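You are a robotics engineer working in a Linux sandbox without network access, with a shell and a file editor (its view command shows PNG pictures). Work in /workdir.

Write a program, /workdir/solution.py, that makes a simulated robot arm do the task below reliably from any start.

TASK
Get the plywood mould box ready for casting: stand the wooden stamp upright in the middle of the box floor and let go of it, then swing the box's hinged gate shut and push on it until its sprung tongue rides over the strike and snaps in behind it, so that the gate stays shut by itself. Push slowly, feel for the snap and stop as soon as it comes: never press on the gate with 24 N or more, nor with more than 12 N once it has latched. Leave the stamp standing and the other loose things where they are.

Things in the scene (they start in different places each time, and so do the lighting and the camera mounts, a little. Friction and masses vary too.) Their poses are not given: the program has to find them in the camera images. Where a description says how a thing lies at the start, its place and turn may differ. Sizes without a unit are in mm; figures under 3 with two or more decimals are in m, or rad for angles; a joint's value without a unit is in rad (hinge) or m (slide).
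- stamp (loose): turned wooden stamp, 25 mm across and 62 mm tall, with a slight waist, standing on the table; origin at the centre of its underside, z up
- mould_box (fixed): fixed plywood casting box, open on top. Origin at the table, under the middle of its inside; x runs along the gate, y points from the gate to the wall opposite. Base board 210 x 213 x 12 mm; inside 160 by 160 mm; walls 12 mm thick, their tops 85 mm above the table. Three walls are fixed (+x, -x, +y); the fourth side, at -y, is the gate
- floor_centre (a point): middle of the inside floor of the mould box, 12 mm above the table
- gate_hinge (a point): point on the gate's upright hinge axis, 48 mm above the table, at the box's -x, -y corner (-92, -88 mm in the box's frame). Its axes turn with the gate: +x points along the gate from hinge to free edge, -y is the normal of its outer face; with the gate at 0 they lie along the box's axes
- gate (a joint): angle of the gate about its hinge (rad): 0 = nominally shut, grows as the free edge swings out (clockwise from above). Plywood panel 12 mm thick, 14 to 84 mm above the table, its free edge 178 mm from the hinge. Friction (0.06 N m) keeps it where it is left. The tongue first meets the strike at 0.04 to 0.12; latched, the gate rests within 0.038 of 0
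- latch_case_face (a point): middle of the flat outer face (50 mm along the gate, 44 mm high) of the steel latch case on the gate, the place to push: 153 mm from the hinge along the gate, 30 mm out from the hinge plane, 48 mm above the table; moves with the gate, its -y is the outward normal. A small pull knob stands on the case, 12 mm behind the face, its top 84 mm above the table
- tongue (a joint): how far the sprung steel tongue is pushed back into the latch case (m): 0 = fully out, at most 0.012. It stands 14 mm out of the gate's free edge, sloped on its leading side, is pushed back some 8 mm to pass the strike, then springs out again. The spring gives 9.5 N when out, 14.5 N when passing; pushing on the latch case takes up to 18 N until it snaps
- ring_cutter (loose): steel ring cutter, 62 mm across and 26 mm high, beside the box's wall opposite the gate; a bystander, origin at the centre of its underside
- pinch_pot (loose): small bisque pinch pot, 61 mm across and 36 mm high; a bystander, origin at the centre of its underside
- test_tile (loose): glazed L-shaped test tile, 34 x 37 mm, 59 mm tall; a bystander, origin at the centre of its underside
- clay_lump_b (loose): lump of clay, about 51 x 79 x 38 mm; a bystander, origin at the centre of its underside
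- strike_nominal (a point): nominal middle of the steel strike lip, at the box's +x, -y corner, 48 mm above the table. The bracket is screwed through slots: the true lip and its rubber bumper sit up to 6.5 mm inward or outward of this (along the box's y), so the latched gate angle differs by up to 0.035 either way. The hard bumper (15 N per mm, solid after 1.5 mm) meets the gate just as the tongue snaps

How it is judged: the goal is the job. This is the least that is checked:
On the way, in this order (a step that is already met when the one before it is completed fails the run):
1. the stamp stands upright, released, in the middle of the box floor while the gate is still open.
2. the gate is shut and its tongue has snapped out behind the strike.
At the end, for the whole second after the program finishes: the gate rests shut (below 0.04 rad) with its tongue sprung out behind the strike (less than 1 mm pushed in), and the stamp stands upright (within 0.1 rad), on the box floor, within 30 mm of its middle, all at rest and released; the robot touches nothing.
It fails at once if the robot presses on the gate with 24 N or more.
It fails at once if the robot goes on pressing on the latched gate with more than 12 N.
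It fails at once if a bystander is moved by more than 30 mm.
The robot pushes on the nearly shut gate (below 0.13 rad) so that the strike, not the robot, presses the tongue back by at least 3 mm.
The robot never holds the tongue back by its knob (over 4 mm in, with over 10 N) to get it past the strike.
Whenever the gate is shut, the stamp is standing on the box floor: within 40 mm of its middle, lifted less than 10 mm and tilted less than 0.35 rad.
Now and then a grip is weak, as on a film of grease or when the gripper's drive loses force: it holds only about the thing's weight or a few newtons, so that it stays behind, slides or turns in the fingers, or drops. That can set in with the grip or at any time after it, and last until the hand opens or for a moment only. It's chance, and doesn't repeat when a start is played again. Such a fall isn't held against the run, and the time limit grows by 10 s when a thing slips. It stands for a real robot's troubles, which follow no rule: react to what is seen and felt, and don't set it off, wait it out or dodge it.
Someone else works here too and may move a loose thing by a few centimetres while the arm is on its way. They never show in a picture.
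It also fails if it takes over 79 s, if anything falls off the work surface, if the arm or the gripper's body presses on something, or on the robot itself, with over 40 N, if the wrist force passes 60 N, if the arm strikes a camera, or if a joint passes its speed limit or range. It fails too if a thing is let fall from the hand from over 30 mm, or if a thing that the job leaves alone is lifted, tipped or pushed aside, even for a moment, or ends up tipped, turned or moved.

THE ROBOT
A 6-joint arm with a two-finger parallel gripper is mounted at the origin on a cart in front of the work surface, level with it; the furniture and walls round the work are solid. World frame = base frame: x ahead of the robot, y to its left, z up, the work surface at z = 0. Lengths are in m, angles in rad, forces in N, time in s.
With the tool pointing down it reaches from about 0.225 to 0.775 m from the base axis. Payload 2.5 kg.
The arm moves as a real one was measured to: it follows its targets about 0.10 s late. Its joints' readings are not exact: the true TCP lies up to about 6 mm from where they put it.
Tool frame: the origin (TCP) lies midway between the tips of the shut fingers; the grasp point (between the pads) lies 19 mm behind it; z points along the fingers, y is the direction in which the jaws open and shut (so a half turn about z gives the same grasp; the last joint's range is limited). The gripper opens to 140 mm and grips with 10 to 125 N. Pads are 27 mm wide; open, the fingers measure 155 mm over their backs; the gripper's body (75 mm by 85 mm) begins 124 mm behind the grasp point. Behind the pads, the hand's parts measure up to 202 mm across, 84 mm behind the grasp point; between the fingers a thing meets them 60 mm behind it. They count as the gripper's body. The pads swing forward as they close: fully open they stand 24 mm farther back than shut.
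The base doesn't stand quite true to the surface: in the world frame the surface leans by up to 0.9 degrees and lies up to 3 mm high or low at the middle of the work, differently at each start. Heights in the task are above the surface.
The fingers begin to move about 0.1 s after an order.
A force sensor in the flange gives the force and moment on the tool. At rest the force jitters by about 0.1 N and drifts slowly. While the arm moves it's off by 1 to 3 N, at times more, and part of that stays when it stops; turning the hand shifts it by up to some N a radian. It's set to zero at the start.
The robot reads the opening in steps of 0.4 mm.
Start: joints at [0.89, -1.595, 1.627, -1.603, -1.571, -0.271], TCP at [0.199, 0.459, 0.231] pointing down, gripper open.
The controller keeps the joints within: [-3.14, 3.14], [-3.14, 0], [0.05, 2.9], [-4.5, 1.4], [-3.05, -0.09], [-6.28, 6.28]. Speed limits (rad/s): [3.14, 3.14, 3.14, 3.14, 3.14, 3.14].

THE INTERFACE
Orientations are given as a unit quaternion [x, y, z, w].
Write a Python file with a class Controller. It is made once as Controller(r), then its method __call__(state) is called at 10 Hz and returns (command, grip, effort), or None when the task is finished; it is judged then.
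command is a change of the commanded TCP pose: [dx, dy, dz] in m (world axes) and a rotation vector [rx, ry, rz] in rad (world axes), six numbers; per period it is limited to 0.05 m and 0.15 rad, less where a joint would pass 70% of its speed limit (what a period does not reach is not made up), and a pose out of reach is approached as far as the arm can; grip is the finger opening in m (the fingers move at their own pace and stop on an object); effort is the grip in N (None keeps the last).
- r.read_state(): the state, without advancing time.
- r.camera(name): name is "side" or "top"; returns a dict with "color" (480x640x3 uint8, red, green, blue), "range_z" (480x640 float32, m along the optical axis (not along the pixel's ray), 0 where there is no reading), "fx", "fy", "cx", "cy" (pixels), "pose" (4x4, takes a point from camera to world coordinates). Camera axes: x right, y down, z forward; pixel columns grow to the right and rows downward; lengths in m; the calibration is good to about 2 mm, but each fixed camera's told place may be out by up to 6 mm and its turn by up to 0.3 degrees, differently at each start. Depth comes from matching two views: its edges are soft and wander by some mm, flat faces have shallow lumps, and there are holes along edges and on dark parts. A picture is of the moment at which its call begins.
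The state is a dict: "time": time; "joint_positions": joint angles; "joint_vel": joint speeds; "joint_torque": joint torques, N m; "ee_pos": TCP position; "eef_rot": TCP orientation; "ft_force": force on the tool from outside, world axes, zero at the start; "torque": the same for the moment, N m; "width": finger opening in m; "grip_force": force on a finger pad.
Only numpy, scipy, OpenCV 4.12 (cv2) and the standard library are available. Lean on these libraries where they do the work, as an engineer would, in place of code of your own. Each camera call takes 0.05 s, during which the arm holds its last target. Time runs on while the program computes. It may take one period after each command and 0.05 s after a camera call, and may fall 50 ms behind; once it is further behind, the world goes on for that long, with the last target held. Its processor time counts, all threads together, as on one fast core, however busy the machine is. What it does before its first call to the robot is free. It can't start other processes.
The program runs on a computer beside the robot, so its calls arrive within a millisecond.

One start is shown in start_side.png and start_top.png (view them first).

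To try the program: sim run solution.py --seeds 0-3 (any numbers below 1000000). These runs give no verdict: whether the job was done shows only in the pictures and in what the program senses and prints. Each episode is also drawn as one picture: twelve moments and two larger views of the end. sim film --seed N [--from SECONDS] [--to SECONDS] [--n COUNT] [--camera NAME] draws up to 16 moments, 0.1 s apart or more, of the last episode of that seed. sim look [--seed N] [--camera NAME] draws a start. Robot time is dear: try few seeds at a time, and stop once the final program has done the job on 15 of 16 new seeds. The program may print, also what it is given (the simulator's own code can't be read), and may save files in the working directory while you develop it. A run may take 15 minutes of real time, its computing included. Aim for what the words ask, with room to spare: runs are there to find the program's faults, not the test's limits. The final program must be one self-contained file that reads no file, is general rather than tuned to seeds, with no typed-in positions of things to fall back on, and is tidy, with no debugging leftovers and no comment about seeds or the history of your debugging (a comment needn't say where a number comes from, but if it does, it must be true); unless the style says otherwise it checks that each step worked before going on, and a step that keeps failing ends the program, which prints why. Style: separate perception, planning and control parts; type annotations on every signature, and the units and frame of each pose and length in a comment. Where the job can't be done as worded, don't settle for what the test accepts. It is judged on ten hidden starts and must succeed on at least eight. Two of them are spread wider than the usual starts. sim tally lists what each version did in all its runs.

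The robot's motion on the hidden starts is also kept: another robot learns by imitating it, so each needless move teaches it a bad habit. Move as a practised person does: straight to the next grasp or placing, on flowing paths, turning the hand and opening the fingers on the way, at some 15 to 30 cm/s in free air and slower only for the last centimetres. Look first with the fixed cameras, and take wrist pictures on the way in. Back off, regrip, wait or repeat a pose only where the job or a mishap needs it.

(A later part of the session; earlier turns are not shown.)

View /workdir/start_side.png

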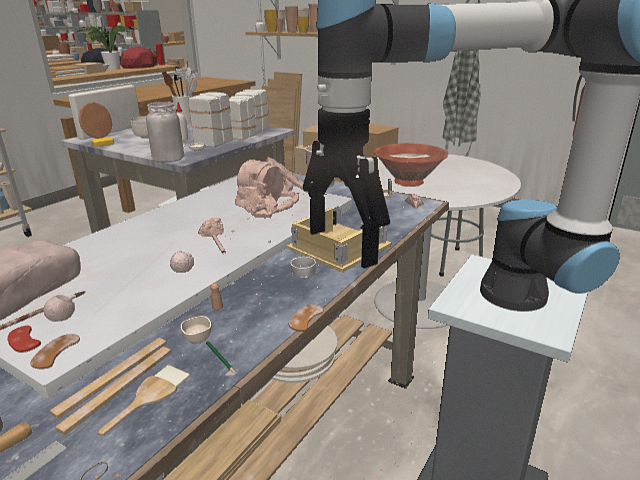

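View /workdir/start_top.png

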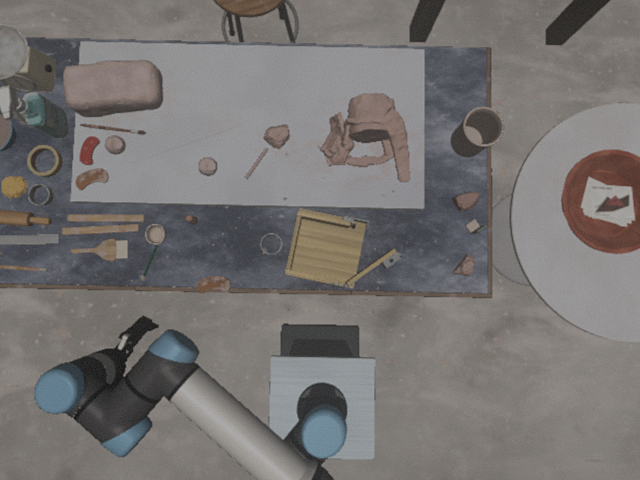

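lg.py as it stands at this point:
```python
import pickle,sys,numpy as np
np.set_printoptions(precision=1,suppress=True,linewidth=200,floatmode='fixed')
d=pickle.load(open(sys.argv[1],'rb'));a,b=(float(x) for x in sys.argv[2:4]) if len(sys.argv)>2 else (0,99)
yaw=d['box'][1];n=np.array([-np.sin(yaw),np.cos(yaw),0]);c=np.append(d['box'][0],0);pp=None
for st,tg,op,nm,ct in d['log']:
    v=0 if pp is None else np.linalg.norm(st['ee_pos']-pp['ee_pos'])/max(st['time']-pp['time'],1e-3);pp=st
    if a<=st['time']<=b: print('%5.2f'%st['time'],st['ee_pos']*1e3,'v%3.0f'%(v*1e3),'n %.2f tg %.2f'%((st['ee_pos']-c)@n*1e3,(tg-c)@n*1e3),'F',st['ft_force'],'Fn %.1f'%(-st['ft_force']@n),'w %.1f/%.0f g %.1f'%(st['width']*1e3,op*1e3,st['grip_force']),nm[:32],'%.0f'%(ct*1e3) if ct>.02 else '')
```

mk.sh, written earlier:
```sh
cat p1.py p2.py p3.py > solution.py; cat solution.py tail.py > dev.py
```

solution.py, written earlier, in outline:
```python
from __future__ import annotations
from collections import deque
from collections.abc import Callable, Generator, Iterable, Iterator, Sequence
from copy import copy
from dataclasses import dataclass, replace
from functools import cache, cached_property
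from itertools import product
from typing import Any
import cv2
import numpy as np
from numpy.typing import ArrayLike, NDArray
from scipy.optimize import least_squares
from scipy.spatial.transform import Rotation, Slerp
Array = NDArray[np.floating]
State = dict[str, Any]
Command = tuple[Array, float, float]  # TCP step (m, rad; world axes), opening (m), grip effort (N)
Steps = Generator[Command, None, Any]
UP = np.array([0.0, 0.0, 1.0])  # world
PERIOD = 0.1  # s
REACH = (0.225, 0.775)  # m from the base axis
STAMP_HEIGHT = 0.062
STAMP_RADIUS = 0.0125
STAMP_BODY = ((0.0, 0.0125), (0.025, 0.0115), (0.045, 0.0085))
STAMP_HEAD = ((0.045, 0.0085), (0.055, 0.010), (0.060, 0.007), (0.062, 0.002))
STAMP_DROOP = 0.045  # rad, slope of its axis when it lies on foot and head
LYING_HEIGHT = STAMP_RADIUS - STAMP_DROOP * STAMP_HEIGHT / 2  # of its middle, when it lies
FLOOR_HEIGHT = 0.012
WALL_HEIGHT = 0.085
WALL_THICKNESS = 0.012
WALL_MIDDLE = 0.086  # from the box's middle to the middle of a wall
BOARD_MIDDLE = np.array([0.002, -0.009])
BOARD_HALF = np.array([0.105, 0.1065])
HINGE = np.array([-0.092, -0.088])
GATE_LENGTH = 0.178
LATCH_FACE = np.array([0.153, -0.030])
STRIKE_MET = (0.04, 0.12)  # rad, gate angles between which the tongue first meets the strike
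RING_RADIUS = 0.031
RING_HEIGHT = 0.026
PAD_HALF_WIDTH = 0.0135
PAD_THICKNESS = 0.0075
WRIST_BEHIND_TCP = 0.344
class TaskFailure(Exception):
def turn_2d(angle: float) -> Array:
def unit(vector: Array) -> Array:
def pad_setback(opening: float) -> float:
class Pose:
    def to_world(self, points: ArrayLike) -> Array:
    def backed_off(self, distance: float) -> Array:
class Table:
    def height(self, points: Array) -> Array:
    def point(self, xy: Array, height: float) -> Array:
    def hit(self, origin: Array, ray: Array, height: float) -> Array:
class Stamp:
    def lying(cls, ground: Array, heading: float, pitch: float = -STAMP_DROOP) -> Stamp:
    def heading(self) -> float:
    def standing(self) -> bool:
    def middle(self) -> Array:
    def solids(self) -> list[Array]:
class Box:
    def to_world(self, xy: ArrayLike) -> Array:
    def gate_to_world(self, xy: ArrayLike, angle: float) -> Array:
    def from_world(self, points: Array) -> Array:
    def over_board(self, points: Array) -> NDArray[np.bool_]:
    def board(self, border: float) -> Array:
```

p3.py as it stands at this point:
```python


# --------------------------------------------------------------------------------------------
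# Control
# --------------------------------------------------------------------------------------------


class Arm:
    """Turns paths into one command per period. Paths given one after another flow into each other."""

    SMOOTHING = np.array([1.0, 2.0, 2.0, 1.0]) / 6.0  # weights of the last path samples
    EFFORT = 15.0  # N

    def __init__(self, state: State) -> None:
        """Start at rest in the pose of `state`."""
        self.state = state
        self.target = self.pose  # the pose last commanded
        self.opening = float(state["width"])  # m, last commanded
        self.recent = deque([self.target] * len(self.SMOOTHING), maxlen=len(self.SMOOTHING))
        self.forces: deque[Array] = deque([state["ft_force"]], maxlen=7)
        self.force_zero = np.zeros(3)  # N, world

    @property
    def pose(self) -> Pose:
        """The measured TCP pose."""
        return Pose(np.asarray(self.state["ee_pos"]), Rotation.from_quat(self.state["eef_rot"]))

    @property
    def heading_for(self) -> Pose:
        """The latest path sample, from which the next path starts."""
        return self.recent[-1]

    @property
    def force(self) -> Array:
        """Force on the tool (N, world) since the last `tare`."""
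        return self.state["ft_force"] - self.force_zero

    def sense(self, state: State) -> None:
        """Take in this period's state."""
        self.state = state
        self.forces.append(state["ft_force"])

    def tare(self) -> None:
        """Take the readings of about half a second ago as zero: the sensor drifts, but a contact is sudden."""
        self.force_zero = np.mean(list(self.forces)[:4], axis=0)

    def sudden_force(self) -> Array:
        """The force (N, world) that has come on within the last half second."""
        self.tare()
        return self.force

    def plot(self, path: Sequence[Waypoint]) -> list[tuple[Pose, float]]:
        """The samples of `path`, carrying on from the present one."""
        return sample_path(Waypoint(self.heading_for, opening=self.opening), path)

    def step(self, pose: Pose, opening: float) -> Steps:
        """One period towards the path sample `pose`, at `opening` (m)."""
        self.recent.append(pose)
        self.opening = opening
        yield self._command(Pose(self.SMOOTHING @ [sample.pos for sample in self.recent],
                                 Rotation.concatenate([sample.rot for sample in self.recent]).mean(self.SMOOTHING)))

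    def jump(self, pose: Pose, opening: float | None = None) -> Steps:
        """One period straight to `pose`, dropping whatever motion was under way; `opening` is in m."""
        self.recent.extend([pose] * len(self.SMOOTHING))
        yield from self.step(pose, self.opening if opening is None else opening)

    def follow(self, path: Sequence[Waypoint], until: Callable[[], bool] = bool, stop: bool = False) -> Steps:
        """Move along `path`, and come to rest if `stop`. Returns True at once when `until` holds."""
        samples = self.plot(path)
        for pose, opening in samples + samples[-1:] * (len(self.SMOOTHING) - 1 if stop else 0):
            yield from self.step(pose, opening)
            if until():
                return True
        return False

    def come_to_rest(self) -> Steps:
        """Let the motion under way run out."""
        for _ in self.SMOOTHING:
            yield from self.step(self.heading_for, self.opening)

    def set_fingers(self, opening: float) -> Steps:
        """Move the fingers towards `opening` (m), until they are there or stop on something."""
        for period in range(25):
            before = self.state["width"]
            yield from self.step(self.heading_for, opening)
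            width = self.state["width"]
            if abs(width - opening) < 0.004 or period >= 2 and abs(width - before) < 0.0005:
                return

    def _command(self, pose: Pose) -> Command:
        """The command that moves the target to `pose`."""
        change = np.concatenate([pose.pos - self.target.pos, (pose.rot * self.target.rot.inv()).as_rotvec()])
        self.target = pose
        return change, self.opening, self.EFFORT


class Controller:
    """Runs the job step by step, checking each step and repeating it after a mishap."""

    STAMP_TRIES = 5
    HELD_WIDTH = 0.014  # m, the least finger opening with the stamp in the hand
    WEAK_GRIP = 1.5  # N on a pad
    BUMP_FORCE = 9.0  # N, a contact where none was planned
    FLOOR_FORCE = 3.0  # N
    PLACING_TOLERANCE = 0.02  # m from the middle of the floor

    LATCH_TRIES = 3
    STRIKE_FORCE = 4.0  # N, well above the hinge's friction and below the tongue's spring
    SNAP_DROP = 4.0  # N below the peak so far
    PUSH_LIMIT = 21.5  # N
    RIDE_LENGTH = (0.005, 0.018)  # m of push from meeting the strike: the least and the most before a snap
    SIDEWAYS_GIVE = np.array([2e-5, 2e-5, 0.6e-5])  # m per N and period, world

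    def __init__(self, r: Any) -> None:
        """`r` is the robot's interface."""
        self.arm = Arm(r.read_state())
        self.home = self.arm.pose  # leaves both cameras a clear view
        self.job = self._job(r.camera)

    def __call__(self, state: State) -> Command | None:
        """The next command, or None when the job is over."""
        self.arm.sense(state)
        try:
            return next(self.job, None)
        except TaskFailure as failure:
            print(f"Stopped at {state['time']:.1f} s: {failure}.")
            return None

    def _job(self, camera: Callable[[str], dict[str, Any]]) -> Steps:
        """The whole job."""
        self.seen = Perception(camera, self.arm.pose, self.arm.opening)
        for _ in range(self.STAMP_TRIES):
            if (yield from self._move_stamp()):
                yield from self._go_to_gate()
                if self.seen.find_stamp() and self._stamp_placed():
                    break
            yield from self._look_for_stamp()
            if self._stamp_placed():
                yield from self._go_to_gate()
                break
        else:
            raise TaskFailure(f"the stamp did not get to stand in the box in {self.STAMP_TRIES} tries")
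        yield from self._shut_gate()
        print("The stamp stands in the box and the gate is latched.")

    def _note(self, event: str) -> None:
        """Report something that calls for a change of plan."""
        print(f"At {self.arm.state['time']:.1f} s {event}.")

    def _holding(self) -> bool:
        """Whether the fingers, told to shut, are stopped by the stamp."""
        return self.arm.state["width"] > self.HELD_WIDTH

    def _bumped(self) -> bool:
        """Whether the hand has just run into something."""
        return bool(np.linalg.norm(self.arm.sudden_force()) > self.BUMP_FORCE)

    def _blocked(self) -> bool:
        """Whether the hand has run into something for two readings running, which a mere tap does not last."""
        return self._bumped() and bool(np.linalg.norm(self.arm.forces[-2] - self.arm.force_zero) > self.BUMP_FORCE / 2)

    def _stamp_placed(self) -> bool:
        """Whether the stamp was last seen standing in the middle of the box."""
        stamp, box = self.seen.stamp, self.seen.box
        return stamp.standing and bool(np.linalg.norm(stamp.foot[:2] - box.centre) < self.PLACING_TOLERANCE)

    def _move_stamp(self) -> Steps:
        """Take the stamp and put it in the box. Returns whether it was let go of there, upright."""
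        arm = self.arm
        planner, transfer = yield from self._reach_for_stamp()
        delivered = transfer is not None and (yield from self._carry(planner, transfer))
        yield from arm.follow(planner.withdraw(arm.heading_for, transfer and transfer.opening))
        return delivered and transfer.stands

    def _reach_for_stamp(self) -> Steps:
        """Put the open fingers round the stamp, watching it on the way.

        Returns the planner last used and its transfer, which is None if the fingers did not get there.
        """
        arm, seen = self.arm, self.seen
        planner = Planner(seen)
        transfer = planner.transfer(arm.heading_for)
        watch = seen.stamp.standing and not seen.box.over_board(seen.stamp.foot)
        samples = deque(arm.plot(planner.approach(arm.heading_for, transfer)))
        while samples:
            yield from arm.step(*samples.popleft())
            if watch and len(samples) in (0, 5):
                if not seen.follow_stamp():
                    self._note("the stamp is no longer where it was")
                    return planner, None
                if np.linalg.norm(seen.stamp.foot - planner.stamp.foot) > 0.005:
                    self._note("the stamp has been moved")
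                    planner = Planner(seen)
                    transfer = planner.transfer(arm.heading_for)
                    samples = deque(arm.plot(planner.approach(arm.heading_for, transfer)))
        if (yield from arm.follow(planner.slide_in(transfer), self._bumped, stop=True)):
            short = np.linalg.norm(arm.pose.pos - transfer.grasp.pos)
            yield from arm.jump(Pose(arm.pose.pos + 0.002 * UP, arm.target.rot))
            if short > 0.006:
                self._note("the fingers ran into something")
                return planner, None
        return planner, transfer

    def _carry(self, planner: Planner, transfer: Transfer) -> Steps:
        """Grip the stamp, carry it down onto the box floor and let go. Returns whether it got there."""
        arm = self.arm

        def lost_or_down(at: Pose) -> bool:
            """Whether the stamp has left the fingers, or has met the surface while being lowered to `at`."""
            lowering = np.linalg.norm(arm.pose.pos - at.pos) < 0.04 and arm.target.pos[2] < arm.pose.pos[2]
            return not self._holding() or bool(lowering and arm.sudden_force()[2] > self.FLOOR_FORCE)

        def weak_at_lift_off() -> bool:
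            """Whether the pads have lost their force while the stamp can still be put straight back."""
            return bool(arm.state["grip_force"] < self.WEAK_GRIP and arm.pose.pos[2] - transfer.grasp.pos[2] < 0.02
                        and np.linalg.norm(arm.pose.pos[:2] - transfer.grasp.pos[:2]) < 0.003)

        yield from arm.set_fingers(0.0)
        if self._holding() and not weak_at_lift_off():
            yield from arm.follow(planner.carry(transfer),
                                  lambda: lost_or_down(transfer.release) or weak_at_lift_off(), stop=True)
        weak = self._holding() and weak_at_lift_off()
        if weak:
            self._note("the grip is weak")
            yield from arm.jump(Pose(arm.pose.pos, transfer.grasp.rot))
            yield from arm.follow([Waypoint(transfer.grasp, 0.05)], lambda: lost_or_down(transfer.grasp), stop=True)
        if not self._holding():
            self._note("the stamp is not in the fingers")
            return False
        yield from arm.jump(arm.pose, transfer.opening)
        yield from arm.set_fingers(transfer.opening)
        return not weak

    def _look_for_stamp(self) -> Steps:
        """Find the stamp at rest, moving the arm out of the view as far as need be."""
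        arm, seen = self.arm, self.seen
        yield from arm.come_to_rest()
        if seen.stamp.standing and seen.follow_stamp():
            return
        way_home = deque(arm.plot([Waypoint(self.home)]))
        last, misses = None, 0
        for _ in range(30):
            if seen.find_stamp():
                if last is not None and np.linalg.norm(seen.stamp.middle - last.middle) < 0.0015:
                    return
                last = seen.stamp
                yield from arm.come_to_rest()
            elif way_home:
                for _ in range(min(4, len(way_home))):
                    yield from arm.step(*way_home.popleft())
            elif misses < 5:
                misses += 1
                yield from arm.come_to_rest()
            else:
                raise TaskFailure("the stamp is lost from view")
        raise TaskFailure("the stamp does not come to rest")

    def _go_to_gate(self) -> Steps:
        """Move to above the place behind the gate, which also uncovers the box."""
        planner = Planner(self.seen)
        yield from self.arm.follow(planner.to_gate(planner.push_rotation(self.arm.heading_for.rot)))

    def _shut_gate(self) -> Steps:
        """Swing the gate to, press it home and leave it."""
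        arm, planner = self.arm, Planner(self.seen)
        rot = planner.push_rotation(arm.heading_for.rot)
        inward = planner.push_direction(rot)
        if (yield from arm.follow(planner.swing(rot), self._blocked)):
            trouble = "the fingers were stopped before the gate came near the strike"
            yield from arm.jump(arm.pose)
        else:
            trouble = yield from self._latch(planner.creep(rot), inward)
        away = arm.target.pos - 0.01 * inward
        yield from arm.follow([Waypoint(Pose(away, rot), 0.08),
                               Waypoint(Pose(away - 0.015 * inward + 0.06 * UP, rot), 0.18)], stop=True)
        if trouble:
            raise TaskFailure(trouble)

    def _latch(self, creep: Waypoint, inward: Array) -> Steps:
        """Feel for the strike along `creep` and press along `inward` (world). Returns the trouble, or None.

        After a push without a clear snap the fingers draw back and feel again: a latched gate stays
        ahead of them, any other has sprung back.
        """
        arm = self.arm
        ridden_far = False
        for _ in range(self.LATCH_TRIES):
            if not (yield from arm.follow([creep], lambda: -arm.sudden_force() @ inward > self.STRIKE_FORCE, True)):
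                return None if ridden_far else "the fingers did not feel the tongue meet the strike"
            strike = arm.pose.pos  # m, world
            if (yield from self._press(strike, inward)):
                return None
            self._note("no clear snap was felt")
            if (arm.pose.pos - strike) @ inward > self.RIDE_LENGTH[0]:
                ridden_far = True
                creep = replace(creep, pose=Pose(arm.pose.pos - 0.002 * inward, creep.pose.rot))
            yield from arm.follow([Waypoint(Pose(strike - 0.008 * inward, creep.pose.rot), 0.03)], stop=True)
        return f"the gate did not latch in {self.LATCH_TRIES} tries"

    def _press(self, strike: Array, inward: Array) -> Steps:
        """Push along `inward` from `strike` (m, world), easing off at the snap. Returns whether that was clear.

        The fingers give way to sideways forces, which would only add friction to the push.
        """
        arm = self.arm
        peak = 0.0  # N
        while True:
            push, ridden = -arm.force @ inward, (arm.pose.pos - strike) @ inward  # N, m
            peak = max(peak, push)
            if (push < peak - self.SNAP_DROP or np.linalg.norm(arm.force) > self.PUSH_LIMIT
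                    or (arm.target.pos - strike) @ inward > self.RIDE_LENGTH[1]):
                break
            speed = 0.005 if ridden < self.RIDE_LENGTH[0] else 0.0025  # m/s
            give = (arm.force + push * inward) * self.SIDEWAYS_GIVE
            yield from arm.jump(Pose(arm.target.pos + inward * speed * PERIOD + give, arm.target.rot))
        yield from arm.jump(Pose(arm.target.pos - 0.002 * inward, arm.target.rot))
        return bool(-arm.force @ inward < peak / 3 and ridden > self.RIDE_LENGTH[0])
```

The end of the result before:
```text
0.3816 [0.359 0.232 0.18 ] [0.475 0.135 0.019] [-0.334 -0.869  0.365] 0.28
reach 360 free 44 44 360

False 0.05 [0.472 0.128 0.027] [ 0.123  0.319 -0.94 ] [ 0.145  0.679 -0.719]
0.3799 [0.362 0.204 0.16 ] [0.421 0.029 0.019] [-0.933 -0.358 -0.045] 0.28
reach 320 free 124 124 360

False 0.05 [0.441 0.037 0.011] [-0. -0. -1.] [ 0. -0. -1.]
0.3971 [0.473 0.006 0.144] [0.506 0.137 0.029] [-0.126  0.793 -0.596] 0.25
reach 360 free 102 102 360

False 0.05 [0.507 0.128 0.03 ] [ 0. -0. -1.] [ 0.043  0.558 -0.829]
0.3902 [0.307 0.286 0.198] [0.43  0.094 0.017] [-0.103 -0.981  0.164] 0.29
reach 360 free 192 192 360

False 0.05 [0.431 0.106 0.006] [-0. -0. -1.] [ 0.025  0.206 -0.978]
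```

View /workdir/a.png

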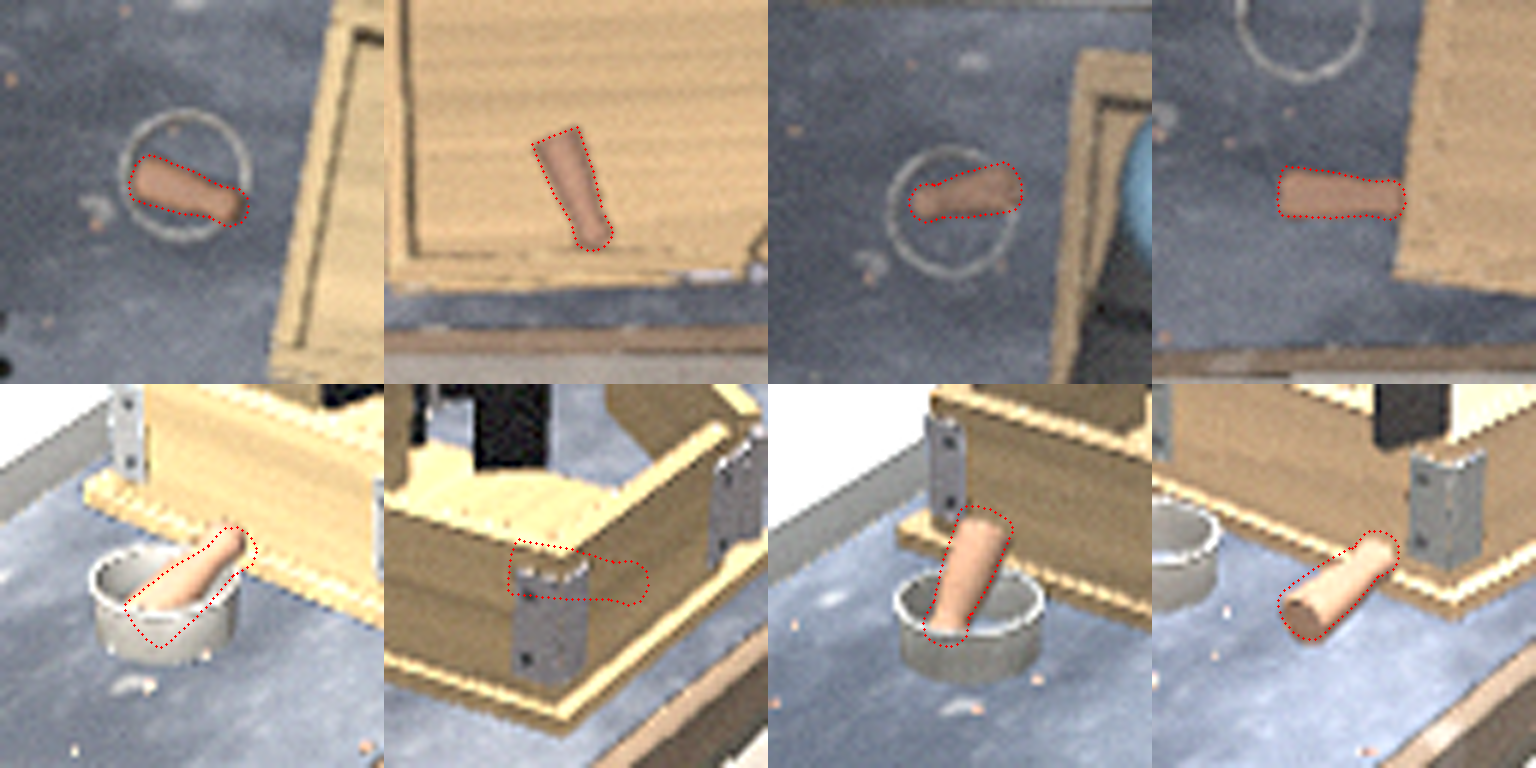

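```bash
cd /workdir; sed -i 's/np.linalg.norm(seen.stamp.middle - last.middle) < 0.0015/np.linalg.norm((seen.stamp.middle - last.middle)[:2]) < 0.002/' p3.py; sh mk.sh; sim run devdrop.py --seeds 2,3,6,7
```

```text
seed 2: ran (36.53 s, 2.12 s of it while the program computed)
  peaks (forces smoothed over 0.04 s; joint_speed as a share of its limit): {'wrist_N': 32.79, 'joint_speed': 0.6}; upsets: ['stamp was moved 19 mm at 1.5 s']
  printed:
    At 1.9 s the stamp has been moved.
    At 5.0 s the stamp is not in the fingers.
      plan: standing False at [-10. 148.] hd -125 stands False open 0.05 tilt 0
      plan: standing False at [11. 16.] hd -87 stands True open 0.05 tilt 40
    The stamp stands in the box and the gate is latched.
    data/r_0.3816.pkl stamp off centre [-1.3 -7.5] gate 0.68 yaw -0.21
    press peak 15.9 after [1.1, 1.1, 1.6, 1.9] ride 12.2 t 30.9-34.2
    carry width [19.3, 20.4, 20.8, 31.0] grip 0.0-16.4
seed 3: ran (35.89 s, 1.59 s of it while the program computed)
  peaks (forces smoothed over 0.04 s; joint_speed as a share of its limit): {'wrist_N': 29.43, 'joint_speed': 0.44}; upsets: ['stamp was moved 25 mm at 0.9 s']
  printed:
    At 1.2 s the stamp has been moved.
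    At 5.9 s the stamp is not in the fingers.
      plan: standing False at [-20. -29.] hd -117 stands False open 0.05 tilt 20
      plan: standing False at [-1. 18.] hd -91 stands True open 0.05 tilt 40
    The stamp stands in the box and the gate is latched.
    data/r_0.3799.pkl stamp off centre [-3.2 -5.4] gate 0.73 yaw 0.05
    press peak 16.8 after [1.8, 1.2, 1.9, 1.9] ride 11.7 t 30.6-33.6
    carry width [19.7, 20.4, 21.2, 31.0] grip 0.0-16.3
seed 6: ran (36.73 s, 2.33 s of it while the program computed)
  peaks (forces smoothed over 0.04 s; joint_speed as a share of its limit): {'wrist_N': 16.92, 'joint_speed': 0.37}
  printed:
    At 5.2 s the stamp is not in the fingers.
      plan: standing False at [ 23. 147.] hd 107 stands False open 0.05 tilt 0
      plan: standing False at [ -4. -18.] hd 92 stands True open 0.05 tilt 40
    The stamp stands in the box and the gate is latched.
    data/r_0.3971.pkl stamp off centre [-0.6 -3.7] gate 0.49 yaw -0.08
    press peak 16.2 after [1.2, 1.1, 1.5, 1.8] ride 11.6 t 31.5-34.4
    carry width [20.0, 20.4, 23.1, 31.0] grip 0.0-17.2
seed 7: ran (35.61 s, 1.56 s of it while the program computed)
  peaks (forces smoothed over 0.04 s; joint_speed as a share of its limit): {'wrist_N': 16.79, 'joint_speed': 0.39}
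  printed:
    At 4.5 s the stamp is not in the fingers.
      plan: standing False at [-58. 122.] hd -89 stands False open 0.05 tilt 0
      plan: standing False at [ 1. 21.] hd -92 stands True open 0.05 tilt 40
    The stamp stands in the box and the gate is latched.
    data/r_0.3902.pkl stamp off centre [ 1.2 -5.4] gate 0.59 yaw -0.12
    press peak 16.2 after [1.0, 1.0, 1.3, 1.8] ride 12.4 t 30.1-33.3
    carry width [20.0, 20.4, 21.9, 22.3, 31.0] grip 0.0-16.6
seed 2 drawn, picture: /workdir/pics/film_39_2.png
seed 3 drawn, picture: /workdir/pics/film_39_3.png
seed 6 drawn, picture: /workdir/pics/film_39_6.png
seed 7 drawn, picture: /workdir/pics/film_39_7.png
4 run
```

```bash
cd /workdir; sim film --seed 2 --from 5 --to 30 --n 16 --camera side; cat > t10.py <<'E'
import pickle,sys
from solution import *
for f in sys.argv[1:]:
    d=pickle.load(open(f,'rb'));T=Table(*d['table']);b=Box(*d['box'])
    r=[find_ring(Picture(c,d['shifts']['top']),T,b) for c in(d['shots'][0][2],d['shots'][-2][2])]
    l=d['log'];q=np.array([x[0]['joint_positions'] for x in l])
    print(f,'ring moved %.1f'%(1e3*np.linalg.norm(r[0]-r[1])),'end err %.1f'%(1e3*np.linalg.norm(l[-1][0]['ee_pos']-l[-1][1])),q.min(0).round(1),q.max(0).round(1))
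E
python3 t10.py $(ls -t data/r_*|head -4); python3 lg.py data/r_0.3816.pkl 5 30 | cut -c1-160 | awk 'NR%3==0'
```

```text
picture: /workdir/pics/part_0_2.png
data/r_0.3816.pkl ring moved 3.1 end err 3.2 [-0.9 -1.8  1.4 -2.2 -1.6 -5.7] [ 0.9 -1.1  2.2 -1.4 -0.9 -0.3]
data/r_0.3971.pkl ring moved 0.0 end err 3.2 [-0.8 -1.6  1.4 -2.2 -2.3 -2.6] [ 0.9 -1.1  2.1 -1.3 -1.  -0.3]
data/r_0.3902.pkl ring moved 0.0 end err 3.2 [-0.9 -1.9  1.6 -2.2 -1.6 -5.7] [ 0.9 -1.3  2.2 -1.3 -0.9 -0.3]
data/r_0.3799.pkl ring moved 3.1 end err 3.2 [-0.8 -1.8  1.4 -2.2 -1.9 -5.7] [ 0.9 -1.1  2.1 -1.3 -0.9  0. ]
 5.21 [478.8  84.8 143.2] v200 n 100.40 tg 83.26 F [-0.2 -1.0 -0.8] Fn 1.0 w 22.3/60 g 0.0 _look_for_stamp/come_to_rest/ste 
 5.51 [474.9  68.1 143.7] v  7 n 83.29 tg 86.11 F [-0.2  0.3  0.1] Fn -0.3 w 60.1/60 g 0.0 _look_for_stamp/step 28
 5.91 [463.1  84.8 147.3] v138 n 97.17 tg 125.97 F [ 1.3 -2.3  0.2] Fn 1.9 w 60.1/60 g 0.0 _look_for_stamp/step 
 6.26 [422.6 142.7 160.3] v232 n 145.31 tg 177.22 F [ 0.4 -2.1  0.1] Fn 2.0 w 60.1/60 g 0.0 _look_for_stamp/step 
 6.86 [377.5 206.1 174.5] v 71 n 197.98 tg 217.08 F [ 2.0 -1.9 -0.1] Fn 1.4 w 60.1/60 g 0.0 _look_for_stamp/come_to_rest/ste 
 7.16 [359.3 232.0 180.5] v 44 n 219.49 tg 219.93 F [0.1 0.1 0.3] Fn -0.1 w 60.1/60 g 0.0 _look_for_stamp/come_to_rest/ste 27
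 7.51 [358.8 232.5 180.5] v  0 n 219.93 tg 219.93 F [ 0.0 -0.3 -0.1] Fn 0.3 w 60.1/60 g 0.0 _look_for_stamp/come_to_rest/ste 
 8.13 [358.8 232.5 180.5] v  0 n 219.93 tg 219.93 F [-0.1 -0.3  0.0] Fn 0.3 w 60.1/60 g 0.0 _look_for_stamp/come_to_rest/ste 
 9.31 [359.6 231.8 180.3] v  1 n 219.34 tg 210.57 F [-0.1  0.1  0.2] Fn -0.1 w 60.1/57 g 0.0 _move_stamp/_reach_for_stamp/ste 
 9.61 [387.0 203.3 170.0] v212 n 197.25 tg 170.80 F [-0.5 -0.7 -0.0] Fn 0.8 w 55.2/52 g 0.0 _move_stamp/_reach_for_stamp/ste 
 9.91 [436.3 151.3 149.6] v242 n 156.65 tg 138.04 F [-0.2 -1.5  0.5] Fn 1.6 w 50.3/50 g 0.0 _move_stamp/_reach_for_stamp/ste 
10.21 [463.1 122.9 111.6] v170 n 134.42 tg 132.72 F [-0.5 -1.5  0.5] Fn 1.5 w 49.9/50 g 0.0 _move_stamp/_reach_for_stamp/fol 
10.51 [464.8 120.8  75.8] v 83 n 132.69 tg 132.72 F [-0.5 -0.7  0.3] Fn 0.7 w 49.9/50 g 0.0 _move_stamp/_reach_for_stamp/fol 
10.81 [464.9 120.8  57.4] v 60 n 132.72 tg 132.72 F [-0.4 -0.8  0.5] Fn 0.8 w 49.9/50 g 0.0 _move_stamp/_reach_for_stamp/fol 
11.11 [464.9 120.8  43.0] v 35 n 132.71 tg 132.72 F [-1.0 -0.6  0.7] Fn 0.8 w 49.9/50 g 0.0 _move_stamp/_reach_for_stamp/fol 
11.41 [464.9 120.8  38.7] v 10 n 132.72 tg 132.72 F [-0.6 -1.0  0.8] Fn 1.1 w 49.9/50 g 0.0 _move_stamp/_reach_for_stamp/fol 
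11.71 [464.9 120.8  35.7] v 10 n 132.72 tg 132.72 F [-0.4 -1.0  0.5] Fn 1.1 w 49.9/50 g 0.0 _move_stamp/_reach_for_stamp/fol 
12.01 [464.9 120.8  32.7] v 10 n 132.73 tg 132.72 F [-0.3 -1.0  0.8] Fn 1.1 w 49.9/50 g 0.0 _move_stamp/_reach_for_stamp/fol 
12.31 [464.9 120.8  30.5] v  5 n 132.72 tg 132.72 F [-0.2 -0.9  0.2] Fn 0.9 w 49.9/0 g 0.0 _move_stamp/_carry/set_fingers/s 
12.61 [465.0 120.8  30.3] v  0 n 132.75 tg 132.72 F [-0.4 -0.9  0.4] Fn 1.0 w 19.3/0 g 15.0 _move_stamp/_carry/set_fingers/s 
12.91 [464.7 120.8  35.0] v 40 n 132.67 tg 132.72 F [-0.7 -0.7 -1.4] Fn 0.8 w 19.3/0 g 15.0 _move_stamp/_carry/follow/step 
13.21 [465.0 120.4  78.3] v184 n 132.40 tg 125.35 F [-0.1 -1.0 -1.2] Fn 1.0 w 19.3/0 g 15.0 _move_stamp/_carry/follow/step 
13.51 [463.8  99.3 117.6] v143 n 111.43 tg 80.35 F [0.2 0.9 0.6] Fn -1.0 w 19.3/0 g 15.0 _move_stamp/_carry/follow/step 
13.81 [460.3  48.5 120.0] v175 n 61.07 tg 29.67 F [-0.3 -0.6  0.2] Fn 0.6 w 19.3/0 g 15.0 _move_stamp/_carry/follow/step 
14.11 [458.1   2.4 112.3] v141 n 15.55 tg 1.61 F [ 1.3 -1.2  0.4] Fn 0.9 w 19.3/0 g 15.0 _move_stamp/_carry/follow/step 
14.41 [457.3 -13.7  71.8] v168 n -0.43 tg -0.84 F [ 0.5 -0.9 -0.3] Fn 0.8 w 19.3/0 g 15.0 _move_stamp/_carry/follow/step 
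14.71 [457.0 -14.1  36.6] v 78 n -0.81 tg -0.84 F [ 0.4  0.2 -0.5] Fn -0.3 w 19.3/0 g 15.0 _move_stamp/_carry/follow/step 
15.01 [457.1 -14.1  21.0] v 44 n -0.86 tg -0.84 F [-0.2 -0.2  0.2] Fn 0.3 w 19.3/0 g 15.0 _move_stamp/_carry/follow/step 
15.31 [457.3 -14.1  15.5] v  6 n -0.83 tg -0.83 F [-10.2  -4.0  26.5] Fn 6.0 w 19.3/50 g 21.7 _move_stamp/_carry/jump/step 
15.61 [457.3 -14.2  15.5] v  0 n -0.86 tg -2.43 F [-0.1  0.1  0.6] Fn -0.1 w 49.9/50 g 0.0 _move_stamp/follow/step 
15.91 [455.6 -21.4  27.2] v 92 n -8.31 tg -21.18 F [ 0.6  1.1 -1.2] Fn -1.2 w 49.9/50 g 0.0 _move_stamp/follow/step 
16.21 [452.6 -37.5  77.5] v202 n -24.66 tg -26.01 F [ 0.4 -0.7 -1.1] Fn 0.6 w 49.9/50 g 0.0 _look_for_stamp/come_to_rest/ste 
16.51 [452.2 -38.9 110.8] v 42 n -26.12 tg -26.01 F [ 0.4 -0.5  0.0] Fn 0.4 w 49.9/50 g 0.0 _look_for_stamp/come_to_rest/ste 254
17.08 [452.0 -38.8 111.4] v  0 n -26.01 tg -26.01 F [ 0.0 -0.1 -0.6] Fn 0.1 w 49.9/50 g 0.0 _look_for_stamp/come_to_rest/ste 
17.67 [452.0 -38.8 111.4] v  0 n -26.00 tg -26.01 F [ 0.1 -0.4 -0.8] Fn 0.4 w 49.9/50 g 0.0 _look_for_stamp/come_to_rest/ste 
18.25 [452.0 -38.8 111.4] v  0 n -26.00 tg -26.01 F [ 0.1 -0.2 -0.5] Fn 0.2 w 49.9/50 g 0.0 _look_for_stamp/come_to_rest/ste 
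18.55 [452.0 -38.7 111.4] v  0 n -25.99 tg -28.91 F [-0.1 -0.1 -0.8] Fn 0.1 w 49.9/50 g 0.0 _move_stamp/_reach_for_stamp/ste 337
19.18 [457.6 -47.1 106.3] v 70 n -33.04 tg -28.07 F [-0.4  0.1  0.5] Fn -0.0 w 49.9/50 g 0.0 _move_stamp/_reach_for_stamp/ste 
19.48 [465.8 -32.2  69.9] v164 n -16.71 tg -3.26 F [-0.3 -0.4 -0.3] Fn 0.4 w 49.9/50 g 0.0 _move_stamp/_reach_for_stamp/fol 
19.77 [468.6 -14.6  48.7] v 64 n 1.05 tg 8.39 F [ 0.5 -0.6  0.3] Fn 0.5 w 49.9/50 g 0.0 _move_stamp/_reach_for_stamp/fol 
20.07 [470.4  -3.2  34.9] v 59 n 12.58 tg 18.06 F [-0.1 -0.7  0.2] Fn 0.7 w 49.9/50 g 0.0 _move_stamp/_reach_for_stamp/fol 
20.38 [471.4   3.5  26.9] v 21 n 19.37 tg 20.71 F [ 0.3 -0.4 -0.5] Fn 0.4 w 49.9/50 g 0.0 _move_stamp/_reach_for_stamp/fol 
20.68 [471.8   5.5  24.4] v 10 n 21.44 tg 22.65 F [ 0.1 -0.2 -0.1] Fn 0.2 w 49.9/50 g 0.0 _move_stamp/_reach_for_stamp/fol 
20.98 [472.1   7.5  22.1] v 10 n 23.37 tg 24.59 F [ 0.2 -0.4  0.1] Fn 0.3 w 49.9/50 g 0.0 _move_stamp/_reach_for_stamp/fol 
21.27 [472.4   9.3  19.8] v 10 n 25.29 tg 26.11 F [-0.1  0.0  0.0] Fn -0.0 w 49.9/50 g 0.0 _move_stamp/_reach_for_stamp/fol 
21.57 [472.5  10.3  18.7] v  2 n 26.20 tg 26.21 F [-0.0 -0.4 -0.1] Fn 0.4 w 49.9/0 g 0.0 _move_stamp/_carry/set_fingers/s 
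21.88 [472.6  10.2  18.7] v  0 n 26.20 tg 26.21 F [-0.4 -1.0  2.0] Fn 1.0 w 20.8/0 g 16.4 _move_stamp/_carry/follow/step 
22.18 [472.4  10.4  33.2] v 97 n 26.27 tg 26.21 F [ 0.4 -0.3 -0.8] Fn 0.2 w 20.8/0 g 16.2 _move_stamp/_carry/follow/step 
22.48 [472.7  10.0  87.5] v204 n 26.01 tg 25.76 F [ 0.1  0.0 -0.8] Fn -0.0 w 20.8/0 g 16.2 _move_stamp/_carry/follow/step 
22.77 [472.1   9.0 129.5] v 80 n 24.91 tg 23.40 F [-0.2 -0.1  0.4] Fn 0.2 w 20.8/0 g 16.2 _move_stamp/_carry/follow/step 
23.07 [470.3   6.8 133.0] v 10 n 22.39 tg 20.65 F [-0.1  0.7 -0.5] Fn -0.7 w 20.8/0 g 16.2 _move_stamp/_carry/follow/step 
23.38 [468.7   4.4 133.2] v 10 n 19.67 tg 17.90 F [-0.0  2.0  1.0] Fn -2.0 w 20.8/0 g 16.2 _move_stamp/_carry/follow/step 
23.68 [467.1   1.9 133.4] v 10 n 16.89 tg 15.15 F [-0.2  2.1  1.3] Fn -2.0 w 20.8/0 g 16.2 _move_stamp/_carry/follow/step 
23.98 [465.5  -0.6 133.5] v 10 n 14.13 tg 12.40 F [-1.8  1.3  0.9] Fn -0.9 w 20.8/0 g 16.2 _move_stamp/_carry/follow/step 
24.27 [463.9  -3.1 133.7] v 10 n 11.38 tg 9.64 F [-1.8  1.3  1.0] Fn -0.9 w 20.8/0 g 16.2 _move_stamp/_carry/follow/step 
24.57 [462.3  -5.5 133.9] v 10 n 8.63 tg 6.89 F [-2.3  1.5  0.8] Fn -1.0 w 20.8/0 g 16.2 _move_stamp/_carry/follow/step 
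24.88 [460.7  -8.0 134.0] v 10 n 5.88 tg 4.14 F [-2.9  2.1  0.9] Fn -1.4 w 20.8/0 g 16.2 _move_stamp/_carry/follow/step 
25.18 [459.1 -10.5 134.1] v 10 n 3.13 tg 1.48 F [-3.3  1.7 -0.3] Fn -0.9 w 20.8/0 g 16.2 _move_stamp/_carry/follow/step 
25.48 [457.9 -12.7 125.8] v 56 n 0.66 tg 0.05 F [-4.8  0.4  1.0] Fn 0.6 w 20.8/0 g 16.2 _move_stamp/_carry/follow/step 
25.77 [457.4 -13.5  84.7] v167 n -0.15 tg -0.07 F [-4.3  0.1  0.4] Fn 0.8 w 20.8/0 g 16.2 _move_stamp/_carry/follow/step 
26.07 [457.2 -13.3  50.2] v 77 n -0.04 tg -0.07 F [-4.4  0.1  0.1] Fn 0.8 w 20.8/0 g 16.2 _move_stamp/_carry/follow/step 
26.38 [457.8 -13.4  35.3] v 38 n 0.01 tg 0.01 F [-7.3 -5.5 27.9] Fn 6.9 w 20.8/50 g 19.1 _move_stamp/_carry/jump/step 
26.68 [457.8 -13.4  35.3] v  3 n -0.01 tg -2.59 F [-4.2 -0.0 -0.2] Fn 0.9 w 49.9/50 g 0.0 _move_stamp/follow/step 
26.98 [455.7 -25.1  45.6] v105 n -11.88 tg -30.54 F [-4.7  0.6 -1.9] Fn 0.4 w 49.9/50 g 0.0 _move_stamp/follow/step 
27.27 [450.5 -54.4  93.4] v200 n -41.61 tg -73.99 F [-3.6  1.1 -1.7] Fn -0.4 w 43.8/31 g 0.0 _go_to_gate/follow/step 
27.57 [ 433.2 -112.5  109.6] v248 n -102.09 tg -150.55 F [-3.8 -0.1 -0.8] Fn 0.9 w 24.9/12 g 0.0 _go_to_gate/follow/step 
27.88 [ 411.7 -186.3  108.4] v257 n -178.74 tg -222.86 F [-4.8  0.5 -0.1] Fn 0.5 w 6.4/0 g 0.0 _shut_gate/follow/step 43
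28.23 [ 396.5 -240.2   94.1] v148 n -234.61 tg -239.84 F [-2.9  0.7  1.7] Fn -0.1 w 0.0/0 g 0.0 _shut_gate/follow/step 
28.52 [ 395.7 -244.7   47.8] v151 n -239.18 tg -236.02 F [-3.7  1.4 -0.1] Fn -0.6 w 0.0/0 g 0.0 _shut_gate/follow/step 
28.82 [ 405.4 -239.8   28.1] v 56 n -232.31 tg -225.57 F [-4.0  1.0  0.0] Fn -0.2 w 0.0/0 g 0.0 _shut_gate/follow/step 
29.12 [ 421.4 -231.8   27.7] v 63 n -221.17 tg -209.49 F [-4.3  0.6 -0.4] Fn 0.3 w 0.0/0 g 0.0 _shut_gate/follow/step 
29.43 [ 446.9 -213.3   28.2] v131 n -197.83 tg -175.19 F [-3.6 -0.2 -0.3] Fn 1.0 w -0.0/0 g 0.3 _shut_gate/follow/step 
29.73 [ 472.6 -184.8   28.7] v109 n -164.57 tg -153.46 F [-4.0  1.4  0.7] Fn -0.6 w 0.0/0 g 0.2 _shut_gate/_latch/follow/step
```

View /workdir/pics/part_0_2.png

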